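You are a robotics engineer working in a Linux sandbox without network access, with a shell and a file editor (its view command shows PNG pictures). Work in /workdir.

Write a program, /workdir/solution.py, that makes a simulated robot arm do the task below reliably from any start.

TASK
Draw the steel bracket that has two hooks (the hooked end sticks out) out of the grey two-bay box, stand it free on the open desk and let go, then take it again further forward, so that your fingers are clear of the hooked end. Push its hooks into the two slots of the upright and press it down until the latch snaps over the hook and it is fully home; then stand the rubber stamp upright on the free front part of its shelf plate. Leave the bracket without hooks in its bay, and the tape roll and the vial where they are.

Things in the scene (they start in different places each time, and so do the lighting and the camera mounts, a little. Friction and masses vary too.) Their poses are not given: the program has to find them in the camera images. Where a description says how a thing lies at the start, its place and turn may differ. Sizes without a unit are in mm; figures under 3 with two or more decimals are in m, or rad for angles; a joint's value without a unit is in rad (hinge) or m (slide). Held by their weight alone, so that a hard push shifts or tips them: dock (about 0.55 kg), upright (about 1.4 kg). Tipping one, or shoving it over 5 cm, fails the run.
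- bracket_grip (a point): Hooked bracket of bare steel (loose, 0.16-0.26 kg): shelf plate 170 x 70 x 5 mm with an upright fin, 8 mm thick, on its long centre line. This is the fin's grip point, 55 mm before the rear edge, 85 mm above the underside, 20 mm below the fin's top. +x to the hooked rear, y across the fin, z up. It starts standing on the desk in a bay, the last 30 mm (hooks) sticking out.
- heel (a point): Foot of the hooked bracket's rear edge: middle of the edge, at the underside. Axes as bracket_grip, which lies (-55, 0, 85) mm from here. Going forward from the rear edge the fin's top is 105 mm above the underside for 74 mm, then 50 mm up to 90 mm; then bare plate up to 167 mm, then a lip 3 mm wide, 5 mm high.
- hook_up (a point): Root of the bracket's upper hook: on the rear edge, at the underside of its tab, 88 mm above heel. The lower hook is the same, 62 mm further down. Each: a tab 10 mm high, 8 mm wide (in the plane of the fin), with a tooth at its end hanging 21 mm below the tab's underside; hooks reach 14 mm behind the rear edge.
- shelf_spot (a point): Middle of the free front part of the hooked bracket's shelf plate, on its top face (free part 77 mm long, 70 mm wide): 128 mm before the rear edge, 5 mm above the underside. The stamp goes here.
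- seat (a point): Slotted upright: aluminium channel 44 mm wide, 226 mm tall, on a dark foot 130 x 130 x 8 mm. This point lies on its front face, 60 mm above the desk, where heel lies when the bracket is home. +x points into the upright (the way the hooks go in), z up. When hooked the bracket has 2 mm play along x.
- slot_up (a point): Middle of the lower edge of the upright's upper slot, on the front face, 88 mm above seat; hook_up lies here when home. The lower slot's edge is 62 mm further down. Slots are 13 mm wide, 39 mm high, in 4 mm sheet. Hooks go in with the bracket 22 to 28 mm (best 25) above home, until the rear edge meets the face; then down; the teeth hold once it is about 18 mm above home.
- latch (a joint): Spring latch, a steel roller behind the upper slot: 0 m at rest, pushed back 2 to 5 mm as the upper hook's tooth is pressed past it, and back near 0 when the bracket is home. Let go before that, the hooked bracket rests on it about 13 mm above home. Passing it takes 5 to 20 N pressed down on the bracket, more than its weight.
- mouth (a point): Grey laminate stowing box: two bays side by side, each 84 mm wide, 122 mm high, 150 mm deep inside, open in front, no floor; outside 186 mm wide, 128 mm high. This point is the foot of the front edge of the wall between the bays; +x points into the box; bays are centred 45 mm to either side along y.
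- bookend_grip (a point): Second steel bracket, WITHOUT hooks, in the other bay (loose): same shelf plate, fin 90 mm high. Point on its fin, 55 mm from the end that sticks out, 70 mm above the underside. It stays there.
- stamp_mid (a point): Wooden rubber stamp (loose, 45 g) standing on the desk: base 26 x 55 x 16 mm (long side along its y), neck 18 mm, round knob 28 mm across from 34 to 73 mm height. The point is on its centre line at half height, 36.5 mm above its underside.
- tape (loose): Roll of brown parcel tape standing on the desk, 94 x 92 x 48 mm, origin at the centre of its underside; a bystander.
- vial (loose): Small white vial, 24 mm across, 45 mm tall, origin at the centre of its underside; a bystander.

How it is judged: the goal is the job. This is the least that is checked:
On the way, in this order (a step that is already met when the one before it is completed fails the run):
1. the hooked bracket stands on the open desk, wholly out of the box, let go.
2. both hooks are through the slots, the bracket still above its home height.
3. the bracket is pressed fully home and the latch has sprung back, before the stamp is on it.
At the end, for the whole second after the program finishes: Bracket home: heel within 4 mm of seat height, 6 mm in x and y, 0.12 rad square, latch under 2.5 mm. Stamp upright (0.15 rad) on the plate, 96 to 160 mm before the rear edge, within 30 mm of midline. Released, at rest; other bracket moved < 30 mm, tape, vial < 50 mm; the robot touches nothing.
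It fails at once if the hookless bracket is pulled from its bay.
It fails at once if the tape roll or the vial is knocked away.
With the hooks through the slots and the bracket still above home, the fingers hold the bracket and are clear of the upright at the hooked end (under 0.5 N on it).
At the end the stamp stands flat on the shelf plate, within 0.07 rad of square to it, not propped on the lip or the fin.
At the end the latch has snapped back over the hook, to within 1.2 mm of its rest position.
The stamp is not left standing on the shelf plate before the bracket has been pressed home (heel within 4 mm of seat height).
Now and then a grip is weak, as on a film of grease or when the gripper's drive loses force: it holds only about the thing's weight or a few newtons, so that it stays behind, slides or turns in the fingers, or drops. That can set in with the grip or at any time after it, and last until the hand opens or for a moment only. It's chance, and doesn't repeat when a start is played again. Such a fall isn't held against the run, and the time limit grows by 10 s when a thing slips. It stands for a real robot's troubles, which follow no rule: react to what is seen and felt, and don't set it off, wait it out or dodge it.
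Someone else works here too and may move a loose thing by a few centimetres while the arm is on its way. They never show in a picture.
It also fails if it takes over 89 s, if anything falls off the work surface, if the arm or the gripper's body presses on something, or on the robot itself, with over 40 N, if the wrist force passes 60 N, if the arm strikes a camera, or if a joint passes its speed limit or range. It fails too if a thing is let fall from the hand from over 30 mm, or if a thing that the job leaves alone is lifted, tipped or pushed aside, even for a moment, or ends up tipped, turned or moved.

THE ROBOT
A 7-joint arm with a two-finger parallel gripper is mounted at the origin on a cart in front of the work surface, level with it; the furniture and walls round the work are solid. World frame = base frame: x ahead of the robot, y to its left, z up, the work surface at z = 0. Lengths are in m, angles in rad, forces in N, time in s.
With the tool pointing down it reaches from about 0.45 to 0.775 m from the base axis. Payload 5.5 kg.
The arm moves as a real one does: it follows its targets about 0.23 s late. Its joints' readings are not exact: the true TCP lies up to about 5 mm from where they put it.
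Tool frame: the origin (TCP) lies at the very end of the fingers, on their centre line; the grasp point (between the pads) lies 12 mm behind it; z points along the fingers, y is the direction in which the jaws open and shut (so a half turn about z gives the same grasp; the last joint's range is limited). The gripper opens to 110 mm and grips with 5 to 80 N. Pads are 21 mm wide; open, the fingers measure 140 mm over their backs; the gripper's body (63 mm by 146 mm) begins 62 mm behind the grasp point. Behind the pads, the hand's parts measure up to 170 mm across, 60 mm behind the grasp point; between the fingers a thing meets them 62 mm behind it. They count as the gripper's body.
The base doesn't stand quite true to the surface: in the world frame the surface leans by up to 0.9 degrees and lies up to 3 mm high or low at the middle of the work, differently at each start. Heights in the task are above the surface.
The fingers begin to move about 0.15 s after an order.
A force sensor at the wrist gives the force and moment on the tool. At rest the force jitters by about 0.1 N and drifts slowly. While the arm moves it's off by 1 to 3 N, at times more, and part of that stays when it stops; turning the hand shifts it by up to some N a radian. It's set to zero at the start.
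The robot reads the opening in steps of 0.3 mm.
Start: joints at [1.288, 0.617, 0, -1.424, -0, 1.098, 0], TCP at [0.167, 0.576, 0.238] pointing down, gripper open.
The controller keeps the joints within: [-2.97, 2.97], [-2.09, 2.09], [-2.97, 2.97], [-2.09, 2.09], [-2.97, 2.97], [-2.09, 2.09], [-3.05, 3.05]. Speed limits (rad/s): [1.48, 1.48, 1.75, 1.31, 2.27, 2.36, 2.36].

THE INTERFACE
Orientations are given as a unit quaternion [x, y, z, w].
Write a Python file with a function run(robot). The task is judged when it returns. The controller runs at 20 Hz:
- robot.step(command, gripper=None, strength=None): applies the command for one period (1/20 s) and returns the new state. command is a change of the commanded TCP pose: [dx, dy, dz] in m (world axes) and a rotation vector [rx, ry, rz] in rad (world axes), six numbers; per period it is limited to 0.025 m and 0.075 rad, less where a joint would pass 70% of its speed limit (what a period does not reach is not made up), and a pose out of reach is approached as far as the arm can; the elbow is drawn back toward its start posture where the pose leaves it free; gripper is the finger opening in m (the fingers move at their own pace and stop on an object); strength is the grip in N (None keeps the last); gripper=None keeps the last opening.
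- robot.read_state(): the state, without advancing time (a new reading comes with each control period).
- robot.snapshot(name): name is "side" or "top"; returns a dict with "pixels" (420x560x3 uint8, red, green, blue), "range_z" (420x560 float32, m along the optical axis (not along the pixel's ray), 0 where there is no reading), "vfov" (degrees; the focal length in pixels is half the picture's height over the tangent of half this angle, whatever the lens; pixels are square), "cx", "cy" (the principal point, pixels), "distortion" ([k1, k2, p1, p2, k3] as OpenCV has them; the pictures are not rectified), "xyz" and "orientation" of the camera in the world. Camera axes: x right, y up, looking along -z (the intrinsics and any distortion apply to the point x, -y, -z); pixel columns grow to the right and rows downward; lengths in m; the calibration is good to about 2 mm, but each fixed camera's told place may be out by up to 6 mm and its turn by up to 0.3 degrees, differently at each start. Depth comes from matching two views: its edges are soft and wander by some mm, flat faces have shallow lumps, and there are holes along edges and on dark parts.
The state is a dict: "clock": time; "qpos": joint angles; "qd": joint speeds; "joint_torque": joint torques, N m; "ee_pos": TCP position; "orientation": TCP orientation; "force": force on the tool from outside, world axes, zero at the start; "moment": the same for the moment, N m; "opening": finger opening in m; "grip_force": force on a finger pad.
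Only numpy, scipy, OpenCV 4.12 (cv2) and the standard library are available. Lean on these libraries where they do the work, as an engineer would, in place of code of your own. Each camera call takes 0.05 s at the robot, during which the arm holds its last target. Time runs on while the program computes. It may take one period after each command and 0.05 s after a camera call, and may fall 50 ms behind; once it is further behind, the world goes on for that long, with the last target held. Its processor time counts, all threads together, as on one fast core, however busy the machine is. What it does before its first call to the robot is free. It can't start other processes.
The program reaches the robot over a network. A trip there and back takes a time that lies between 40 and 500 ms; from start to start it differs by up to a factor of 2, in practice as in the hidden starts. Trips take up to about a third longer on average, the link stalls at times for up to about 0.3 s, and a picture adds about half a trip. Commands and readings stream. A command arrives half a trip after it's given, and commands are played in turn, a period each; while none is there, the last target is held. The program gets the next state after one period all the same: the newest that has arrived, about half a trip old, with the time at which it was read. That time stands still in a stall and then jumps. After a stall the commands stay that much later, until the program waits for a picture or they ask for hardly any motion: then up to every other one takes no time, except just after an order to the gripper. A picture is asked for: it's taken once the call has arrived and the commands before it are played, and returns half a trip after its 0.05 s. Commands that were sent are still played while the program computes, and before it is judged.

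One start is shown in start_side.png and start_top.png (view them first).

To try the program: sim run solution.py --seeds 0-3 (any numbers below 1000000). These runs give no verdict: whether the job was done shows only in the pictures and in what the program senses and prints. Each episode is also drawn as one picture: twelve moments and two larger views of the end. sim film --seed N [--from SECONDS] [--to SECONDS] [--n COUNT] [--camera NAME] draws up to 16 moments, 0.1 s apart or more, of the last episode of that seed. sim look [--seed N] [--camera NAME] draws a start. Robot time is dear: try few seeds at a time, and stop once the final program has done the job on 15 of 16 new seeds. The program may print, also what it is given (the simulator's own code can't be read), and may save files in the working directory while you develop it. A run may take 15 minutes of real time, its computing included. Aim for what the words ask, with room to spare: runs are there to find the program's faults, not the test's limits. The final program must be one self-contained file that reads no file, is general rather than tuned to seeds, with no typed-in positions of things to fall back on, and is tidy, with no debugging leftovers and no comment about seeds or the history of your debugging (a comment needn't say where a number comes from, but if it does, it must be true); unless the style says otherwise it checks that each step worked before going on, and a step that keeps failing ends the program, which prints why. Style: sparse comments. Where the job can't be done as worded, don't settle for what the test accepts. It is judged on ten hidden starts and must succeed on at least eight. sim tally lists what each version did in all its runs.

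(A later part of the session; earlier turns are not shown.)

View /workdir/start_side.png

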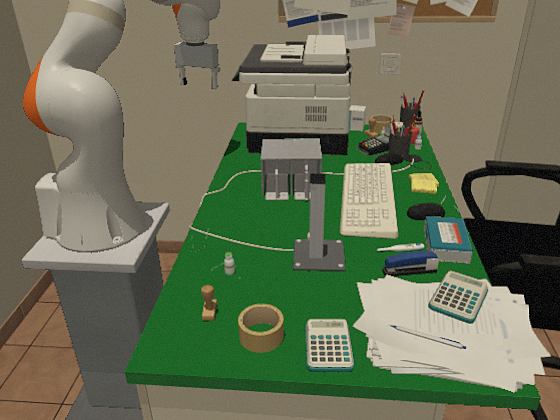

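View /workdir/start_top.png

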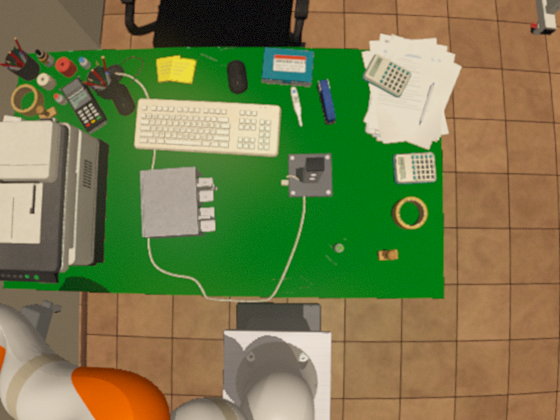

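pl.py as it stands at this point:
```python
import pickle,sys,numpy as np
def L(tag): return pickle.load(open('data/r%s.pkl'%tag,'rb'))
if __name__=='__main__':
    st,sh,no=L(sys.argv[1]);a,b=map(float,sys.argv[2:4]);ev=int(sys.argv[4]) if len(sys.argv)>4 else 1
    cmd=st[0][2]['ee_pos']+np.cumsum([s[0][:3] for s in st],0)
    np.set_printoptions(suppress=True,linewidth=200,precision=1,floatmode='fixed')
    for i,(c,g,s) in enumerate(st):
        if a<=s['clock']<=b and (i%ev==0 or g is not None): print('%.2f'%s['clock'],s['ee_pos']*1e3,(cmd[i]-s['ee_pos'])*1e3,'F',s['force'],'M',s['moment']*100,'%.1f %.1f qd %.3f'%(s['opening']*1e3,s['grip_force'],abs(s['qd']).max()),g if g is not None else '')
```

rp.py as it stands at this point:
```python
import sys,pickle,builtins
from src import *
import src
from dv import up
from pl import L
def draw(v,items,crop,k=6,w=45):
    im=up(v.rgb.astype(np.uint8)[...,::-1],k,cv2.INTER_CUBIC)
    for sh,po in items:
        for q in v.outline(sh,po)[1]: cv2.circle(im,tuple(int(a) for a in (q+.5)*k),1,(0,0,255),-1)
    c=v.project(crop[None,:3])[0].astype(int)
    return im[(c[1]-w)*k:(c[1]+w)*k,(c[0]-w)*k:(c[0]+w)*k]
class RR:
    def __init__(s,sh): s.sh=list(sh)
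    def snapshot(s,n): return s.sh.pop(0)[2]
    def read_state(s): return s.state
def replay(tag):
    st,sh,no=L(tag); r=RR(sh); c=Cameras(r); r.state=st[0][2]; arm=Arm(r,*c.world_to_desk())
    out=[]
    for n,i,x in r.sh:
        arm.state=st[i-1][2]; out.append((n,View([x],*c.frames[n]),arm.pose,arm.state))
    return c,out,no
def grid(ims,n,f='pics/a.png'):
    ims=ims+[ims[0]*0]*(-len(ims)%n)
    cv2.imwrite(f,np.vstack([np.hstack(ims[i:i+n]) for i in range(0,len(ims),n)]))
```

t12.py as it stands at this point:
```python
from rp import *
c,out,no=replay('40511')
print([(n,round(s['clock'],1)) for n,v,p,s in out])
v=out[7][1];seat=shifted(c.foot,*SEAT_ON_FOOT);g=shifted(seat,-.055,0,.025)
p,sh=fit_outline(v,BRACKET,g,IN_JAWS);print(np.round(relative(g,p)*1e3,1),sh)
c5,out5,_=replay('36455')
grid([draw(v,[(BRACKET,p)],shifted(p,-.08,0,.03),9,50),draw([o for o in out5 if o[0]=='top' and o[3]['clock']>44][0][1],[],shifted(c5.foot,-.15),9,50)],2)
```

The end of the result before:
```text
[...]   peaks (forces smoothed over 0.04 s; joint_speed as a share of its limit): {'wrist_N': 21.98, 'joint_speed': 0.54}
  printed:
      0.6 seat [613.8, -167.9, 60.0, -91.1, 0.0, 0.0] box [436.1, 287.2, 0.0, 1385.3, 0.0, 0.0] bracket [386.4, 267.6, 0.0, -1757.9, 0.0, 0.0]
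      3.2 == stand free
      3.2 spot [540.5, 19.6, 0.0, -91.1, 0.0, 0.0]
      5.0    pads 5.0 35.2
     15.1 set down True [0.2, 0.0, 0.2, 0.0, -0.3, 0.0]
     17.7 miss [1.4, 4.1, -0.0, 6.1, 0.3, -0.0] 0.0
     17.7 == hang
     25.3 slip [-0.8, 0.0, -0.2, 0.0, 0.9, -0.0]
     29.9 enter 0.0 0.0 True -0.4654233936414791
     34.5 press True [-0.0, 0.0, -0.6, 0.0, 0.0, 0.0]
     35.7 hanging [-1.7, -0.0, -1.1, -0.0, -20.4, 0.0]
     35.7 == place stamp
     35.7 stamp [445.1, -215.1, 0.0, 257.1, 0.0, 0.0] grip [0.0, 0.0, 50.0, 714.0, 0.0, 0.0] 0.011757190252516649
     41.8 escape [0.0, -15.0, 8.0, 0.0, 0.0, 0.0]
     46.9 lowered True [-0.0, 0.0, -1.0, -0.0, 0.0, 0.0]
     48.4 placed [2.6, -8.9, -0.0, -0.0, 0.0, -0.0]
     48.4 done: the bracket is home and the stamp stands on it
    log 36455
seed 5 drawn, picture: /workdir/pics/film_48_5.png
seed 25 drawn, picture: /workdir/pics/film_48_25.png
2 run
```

```bash
cd /workdir; python3 pl.py 40511 20 24.2 3 | cut -c1-120;echo; python3 pl.py 40511 38 42.2 3 | cut -c1-120; cat > t12.py <<'E'
from rp import *
c,out,no=replay('40511')
print(c.world_to_desk()[0].as_rotvec(),[f[0].as_rotvec() for f in c.frames.values()])
v=[o for o in out if 24<o[3]['clock']<24.5][0][1];seat=shifted(c.foot,*SEAT_ON_FOOT);g=shifted(seat,-.055,0,.025)
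p,sh=fit_outline(v,BRACKET,g,IN_JAWS);print(np.round(relative(g,p)*1e3,1),sh)
c5,out5,_=replay('40217')
t=[o for o in out5 if o[0]=='top'][-1][1];sd=[o for o in out5 if o[0]=='side'][-1][1]
grid([draw(v,[(BRACKET,p)],shifted(p,-.08,0,.0),9,50),draw(t,[],shifted(c5.foot,-.15,-.1),9,50),draw(sd,[],shifted(c5.foot,-.15,-.1),9,50)],2)
E
python3 t12.py
```

View /workdir/pics/a.png

```text
20.09 [494.0  61.1  92.1] [ -0.3   0.0 -14.9] F [-1.4  0.3 -0.3] M [ 0.6 -1.0  0.4] 45.1 0.0 qd 0.113 
20.24 [493.8  61.1  84.0] [ -0.2   0.0 -10.1] F [-1.1  0.4 -0.1] M [ 1.4 -0.4  0.4] 45.1 0.0 qd 0.103 
20.39 [493.7  61.1  77.8] [-0.0  0.0 -4.0] F [-0.8 -0.1 -0.3] M [0.7 0.2 0.2] 45.1 0.0 qd 0.061 
20.54 [493.6  61.1  75.0] [ 0.0  0.0 -1.2] F [-0.7  0.0  0.2] M [0.0 0.6 0.2] 45.1 0.0 qd 0.021 
20.69 [493.6  61.1  74.1] [ 0.0 -0.0 -0.3] F [-0.9 -0.4  0.3] M [1.1 0.7 0.7] 45.1 0.0 qd 0.005 
20.74 [493.6  61.1  74.0] [ 0.0 -0.0 -0.2] F [-1.0 -0.3  0.3] M [0.4 0.3 0.7] 45.1 0.0 qd 0.006 0.0
20.84 [493.6  61.1  73.8] [ 0.0  0.0 -0.1] F [-1.0 -0.4  0.4] M [ 1.1 -0.1  0.7] 45.1 0.0 qd 0.005 
20.99 [493.6  61.1  73.8] [-0.0  0.0 -0.0] F [-0.9 -0.3  0.2] M [0.1 0.4 0.6] 22.0 0.0 qd 0.006 
21.14 [493.7  61.1  73.8] [-0.1  0.0 -0.1] F [-1.1 -0.7  2.8] M [-21.7   2.6   2.7] 7.6 80.0 qd 0.004 
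21.28 [493.7  61.1  73.8] [-0.0  0.0  1.4] F [-1.1 -0.7  2.9] M [-20.5   3.3   1.6] 7.6 80.0 qd 0.004 
21.44 [493.6  61.1  74.2] [0.1 0.0 5.6] F [-1.0 -0.5 -2.2] M [ 1.1 -1.6  0.9] 7.6 80.0 qd 0.018 
21.59 [493.6  61.1  76.6] [0.2 0.0 5.1] F [-0.9 -0.2 -2.1] M [ 0.9 -0.8 -0.0] 7.6 80.0 qd 0.044 
21.74 [493.7  61.1  79.7] [0.1 0.0 2.0] F [-1.2 -0.2 -1.7] M [ 1.0 -1.9 -0.4] 7.6 80.0 qd 0.031 
22.03 [493.7  61.1  81.5] [0.1 0.0 0.8] F [-1.1  0.1 -2.2] M [ 0.5 -1.1 -0.4] 7.6 80.0 qd 0.004 
22.18 [493.7  61.1  81.8] [ 0.4 -3.2  6.8] F [-1.1  0.2 -2.4] M [ 0.5 -1.6  0.7] 7.6 80.0 qd 0.010 
22.33 [493.8  60.1  84.4] [  1.8 -18.1  16.8] F [-1.1  0.9 -2.3] M [ 6.6 -1.1  0.1] 7.6 80.0 qd 0.068 
22.48 [494.5  52.8  92.1] [  2.8 -31.9  22.9] F [-1.2  0.5 -2.1] M [ 8.9 -0.8  0.3] 7.6 80.0 qd 0.160 
22.63 [496.1  37.1 103.8] [  3.1 -37.5  25.1] F [-1.4 -0.3 -1.7] M [ 3.6 -0.7 -0.5] 7.6 80.0 qd 0.240 
22.78 [498.0  17.4 117.0] [  3.1 -39.2  25.8] F [-1.0  0.5 -1.6] M [ 2.2 -0.6  0.4] 7.6 80.0 qd 0.268 
22.93 [499.9  -3.4 130.7] [  3.4 -40.2  23.9] F [-0.5  0.7 -1.1] M [ 1.3 -0.9 -0.1] 7.6 80.0 qd 0.278 
23.08 [501.9 -24.8 143.9] [  5.2 -42.9  14.3] F [-0.7  1.1 -2.5] M [ 3.1 -0.8 -0.7] 7.6 80.0 qd 0.288 
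23.23 [504.7 -47.3 153.1] [  6.9 -45.5   5.2] F [-0.9  0.1 -1.2] M [ 2.3 -0.7  0.2] 7.6 80.0 qd 0.306 
23.38 [508.4 -71.3 156.7] [  7.6 -46.6   1.4] F [-1.3  0.3 -1.3] M [ 1.9 -1.2 -0.3] 7.6 80.0 qd 0.312 
23.53 [512.7 -96.1 157.7] [  7.0 -42.6   0.3] F [-0.9 -0.1 -2.5] M [ 1.0 -0.9 -0.0] 7.6 80.0 qd 0.306 
23.68 [ 516.8 -119.8  157.9] [  3.9 -24.4   0.1] F [-0.7 -0.5 -2.3] M [-6.4 -2.6  0.1] 7.6 80.0 qd 0.250 
23.83 [ 519.3 -135.6  157.9] [ 1.4 -8.6  0.1] F [-0.5 -1.5 -2.1] M [-8.5 -2.4 -0.4] 7.6 80.0 qd 0.118 
23.98 [ 520.2 -141.7  157.9] [ 0.4 -2.5  0.1] F [-0.7  0.3 -2.0] M [-2.4 -2.4  0.3] 7.6 80.0 qd 0.037 

38.05 [ 573.7 -133.4  160.2] [-0.5 -0.1 -0.5] F [-1.0  0.2 -2.1] M [ 1.2 -1.3  0.2] 7.6 80.0 qd 0.008 
38.20 [ 573.3 -133.5  160.0] [-0.2 -0.0 -2.1] F [-0.8  0.2 -2.1] M [ 1.3 -1.1  0.1] 7.6 80.0 qd 0.008 
38.35 [ 573.1 -133.5  159.0] [-0.1 -0.0 -2.9] F [-0.6 -0.3 -1.8] M [ 0.6 -2.0 -0.2] 7.6 80.0 qd 0.018 
38.50 [ 573.1 -133.5  157.5] [-0.0 -0.0 -3.2] F [-0.8 -0.1 -2.0] M [ 0.9 -1.7  0.7] 7.6 80.0 qd 0.022 
38.65 [ 573.0 -133.5  155.7] [ 0.0 -0.0 -3.2] F [-0.6  0.4 -2.0] M [ 1.6 -1.3 -0.2] 7.6 80.0 qd 0.024 
38.80 [ 573.2 -133.5  154.0] [-0.1 -0.0 -2.7] F [ 1.3  0.4 -0.9] M [ 10.5 -46.6  -1.0] 7.6 80.0 qd 0.024 
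38.94 [ 573.2 -133.5  152.6] [-0.2 -0.0 -2.3] F [ 1.2  0.7 -1.6] M [ 11.1 -53.2  -0.3] 7.6 80.0 qd 0.018 
39.10 [ 573.2 -133.5  151.3] [-0.2 -0.0 -2.0] F [ 1.4  0.8 -1.2] M [ 11.0 -52.9  -0.1] 7.6 80.0 qd 0.015 
39.24 [ 573.1 -133.5  150.3] [-0.2 -0.0 -2.1] F [-0.4  0.6  1.4] M [ 10.8 -38.4   0.3] 7.6 80.0 qd 0.013 
39.40 [ 573.1 -133.5  149.2] [-0.2  0.0 -2.1] F [-1.8  0.3  3.7] M [  7.5 -24.9   1.0] 7.6 80.0 qd 0.013 
39.54 [ 573.1 -133.6  148.3] [-0.2  0.0 -2.2] F [-2.1 -0.0  4.7] M [  6.2 -18.9   0.5] 7.6 80.0 qd 0.014 
39.70 [ 573.1 -133.6  147.2] [-0.2  0.1 -2.1] F [-1.9  0.1  4.6] M [  4.8 -19.5  -0.1] 7.6 80.0 qd 0.014 
39.85 [ 573.1 -133.6  146.1] [-0.2  0.0 -2.1] F [-1.6  0.0  3.5] M [  5.4 -26.0  -0.6] 7.6 80.0 qd 0.014 
40.00 [ 573.1 -133.5  145.0] [-0.2  0.0 -2.1] F [-0.7  0.0  2.2] M [  6.0 -35.4  -0.0] 7.6 80.0 qd 0.012 
40.15 [ 573.1 -133.5  144.3] [-0.2  0.0 -2.4] F [0.1 0.4 1.4] M [  7.0 -42.1  -0.2] 7.6 80.0 qd 0.010 
40.30 [ 573.1 -133.5  143.4] [-0.2 -0.0 -2.5] F [1.1 0.4 0.0] M [  8.4 -51.5  -0.7] 7.6 80.0 qd 0.013 
40.45 [ 573.0 -133.5  142.3] [-0.2 -0.0 -2.5] F [ 1.1  0.5 -1.6] M [  7.2 -43.2  -1.6] 7.6 80.0 qd 0.013 
40.60 [ 572.9 -133.5  141.2] [-0.1 -0.0 -2.3] F [ 1.2  0.5 -3.0] M [  5.9 -31.2  -0.7] 7.6 80.0 qd 0.012 
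40.75 [ 572.9 -133.5  140.2] [-0.1 -0.0 -1.8] F [ 1.1  0.5 -3.4] M [  5.7 -29.6  -0.2] 7.6 80.0 qd 0.012 
40.89 [ 572.9 -133.5  139.3] [-0.1 -0.0 -1.6] F [ 1.0  0.8 -2.8] M [  8.8 -35.3  -0.3] 7.6 80.0 qd 0.011 
41.05 [ 572.9 -133.5  138.6] [-0.1 -0.0 -1.5] F [ 1.0  0.7 -1.6] M [  8.5 -39.8  -0.2] 7.6 80.0 qd 0.009 
41.20 [ 572.9 -133.5  138.0] [-0.1 -0.0 -1.4] F [ 1.2  0.4 -1.5] M [  8.4 -40.9   0.0] 7.6 80.0 qd 0.007 
41.35 [ 572.9 -133.5  137.4] [-0.1 -0.0 -1.4] F [ 1.2  0.7 -1.2] M [  9.3 -43.0  -0.5] 7.6 80.0 qd 0.008 
41.50 [ 572.9 -133.5  136.9] [-0.2 -0.0 -1.5] F [-1.0  0.4  4.1] M [ 14.6 -28.6   1.2] 7.6 80.0 qd 0.005 
41.65 [ 572.9 -133.5  136.6] [-0.1  0.0  0.1] F [-6.6  0.9 17.5] M [25.7 59.5  6.2] 7.6 80.0 qd 0.002 
41.80 [ 573.0 -133.6  136.4] [-0.3  0.1  0.3] F [-8.4  0.6 28.9] M [29.7 91.8  8.5] 7.6 80.0 qd 0.005 
41.95 [ 573.1 -133.6  136.6] [-0.3  0.1  0.1] F [-3.7  0.5 14.1] M [24.3 11.1  4.8] 7.6 80.0 qd 0.003 
42.00 [ 573.1 -133.6  136.7] [-0.3  0.1  0.0] F [-2.2  0.5 10.4] M [ 20.3 -13.5   3.5] 7.6 80.0 qd 0.002 0.045
42.10 [ 573.1 -133.5  136.8] [-0.3  0.0 -0.1] F [-0.5  0.4  6.0] M [ 17.5 -43.8   1.2] 7.6 80.0 qd 0.001 
   fit 1 3 0.92
   fit 1 1 0.7
[-0.00190222 -0.01490247  0.00114704] [array([-0.0025145 , -0.01376271,  0.        ]), array([-0.00098379, -0.0166121 ,  0.00286761])]
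[ 0.3 -0.  -1.6 -0.  -6.8  0. ] 0.7444444444444445
   fit 1 3 1.0
   fit 1 1 0.69
```

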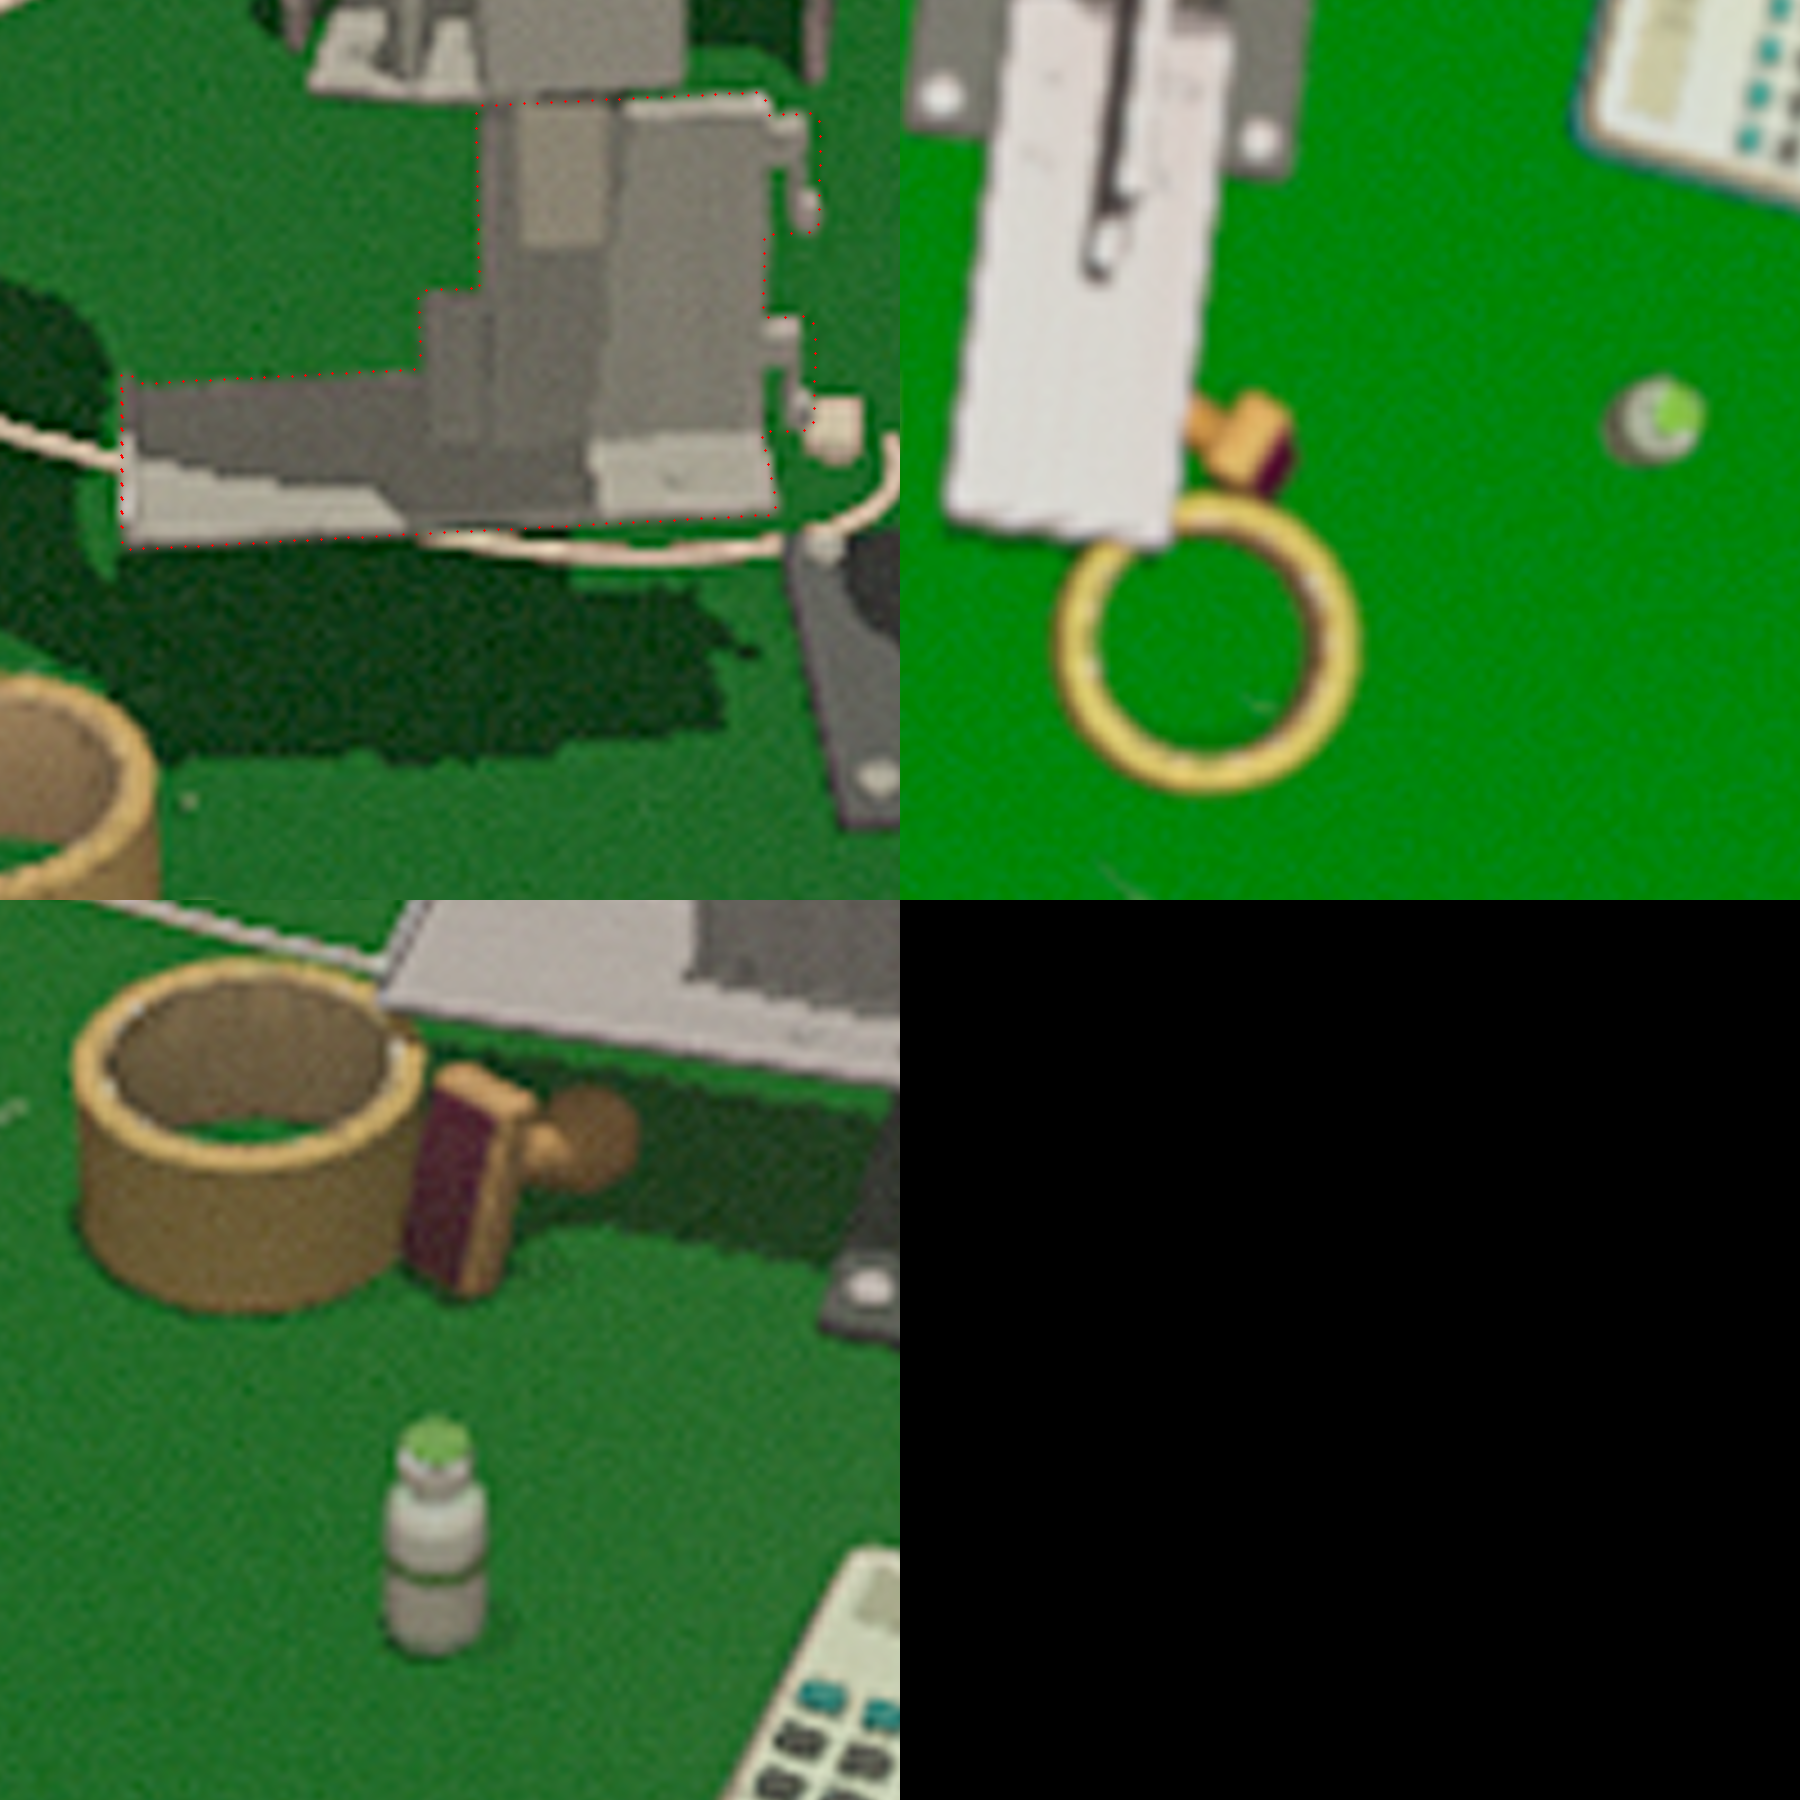

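```bash
cd /workdir; python3 pl.py 40511 24.2 27.2 4 | cut -c1-120; python3 - <<'E'
from rp import *
src.print=lambda *a:None
c,out,no=replay('40511');seat=shifted(c.foot,*SEAT_ON_FOOT)
for o in out:
    if 24<o[3]['clock']<35:
        g=shifted(seat,-.055 if o[3]['clock']<25 else -.03,0,.025);p,sh=fit_outline(o[1],BRACKET,g,IN_JAWS);print(round(o[3]['clock'],1),np.round(relative(g,p)*1e3,1),round(sh,2))
E
```

```text
24.38 [ 520.6 -144.1  157.9] [1.7 0.3 0.1] F [-1.2  0.1 -2.0] M [ 1.3 -0.5  0.4] 7.6 80.0 qd 0.003 
24.57 [ 521.8 -143.9  157.9] [10.5  2.4 -0.1] F [-1.7 -0.1 -2.2] M [ 0.8  2.3 -0.2] 7.6 80.0 qd 0.055 
24.77 [ 528.9 -142.3  157.8] [14.9  3.4 -0.1] F [-0.6  0.2 -2.7] M [ 0.8  0.8 -0.6] 7.6 80.0 qd 0.144 
24.98 [ 539.3 -140.0  157.7] [11.5  2.5 -0.1] F [-0.6 -0.5 -2.9] M [ 1.7 -2.3 -0.2] 7.6 80.0 qd 0.156 
25.18 [ 547.7 -138.1  157.6] [ 6.9  1.3 -0.0] F [-0.4  0.2 -1.7] M [ 2.6 -2.0  0.3] 7.6 80.0 qd 0.102 
25.38 [ 552.7 -137.2  157.5] [2.3 0.4 0.0] F [-0.7  0.1 -2.5] M [-3.8  5.7  0.6] 7.6 80.0 qd 0.050 
25.57 [ 554.5 -136.8  157.5] [0.9 0.1 0.1] F [-1.0  0.1 -2.1] M [ 0.7 -1.9  0.5] 7.6 80.0 qd 0.012 
25.77 [ 555.1 -136.7  157.5] [1.8 0.3 0.1] F [-1.1  0.2 -2.1] M [ 1.6 -1.2  0.2] 7.6 80.0 qd 0.013 
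25.97 [ 556.3 -136.5  157.4] [2.2 0.4 0.0] F [-0.9  0.2 -2.0] M [ 1.3 -1.5  0.1] 7.6 80.0 qd 0.021 
26.18 [ 557.8 -136.2  157.4] [2.3 0.4 0.1] F [-1.1  0.0 -2.3] M [ 0.9 -1.6  0.5] 7.6 80.0 qd 0.025 
26.38 [ 559.4 -136.0  157.4] [2.3 0.4 0.0] F [-1.0  0.1 -2.4] M [ 1.2 -0.3 -0.3] 7.6 80.0 qd 0.025 
26.57 [ 561.0 -135.7  157.4] [2.3 0.4 0.0] F [-1.5 -0.2 -2.0] M [-0.1  5.7  0.5] 7.6 80.0 qd 0.025 
26.77 [ 562.4 -135.5  157.5] [-1.1 -0.2 -0.0] F [-3.5 -0.6  4.3] M [-4.2 33.5  0.7] 7.6 80.0 qd 0.010 
26.98 [ 561.8 -135.6  157.5] [-0.5 -0.0 -0.0] F [-1.8 -0.2  0.6] M [ 1.4 -3.5 -0.2] 7.6 80.0 qd 0.012 
27.18 [ 561.2 -135.6  157.4] [-5.8 -1.0  0.1] F [-1.1 -0.1 -1.1] M [ 0.4 -0.6 -0.1] 7.6 80.0 qd 0.019 
24.1 [ 0.3 -0.  -1.6 -0.  -6.8  0. ] 0.74
27.6 [  6.4  -0.   -5.6   0.  -24.4   0. ] 0.66
30.7 [  6.2  -0.   -3.5   0.  -25.5   0. ] 0.72
33.6 [  6.7   0.   -8.   -0.  -22.8  -0. ] 0.66
```

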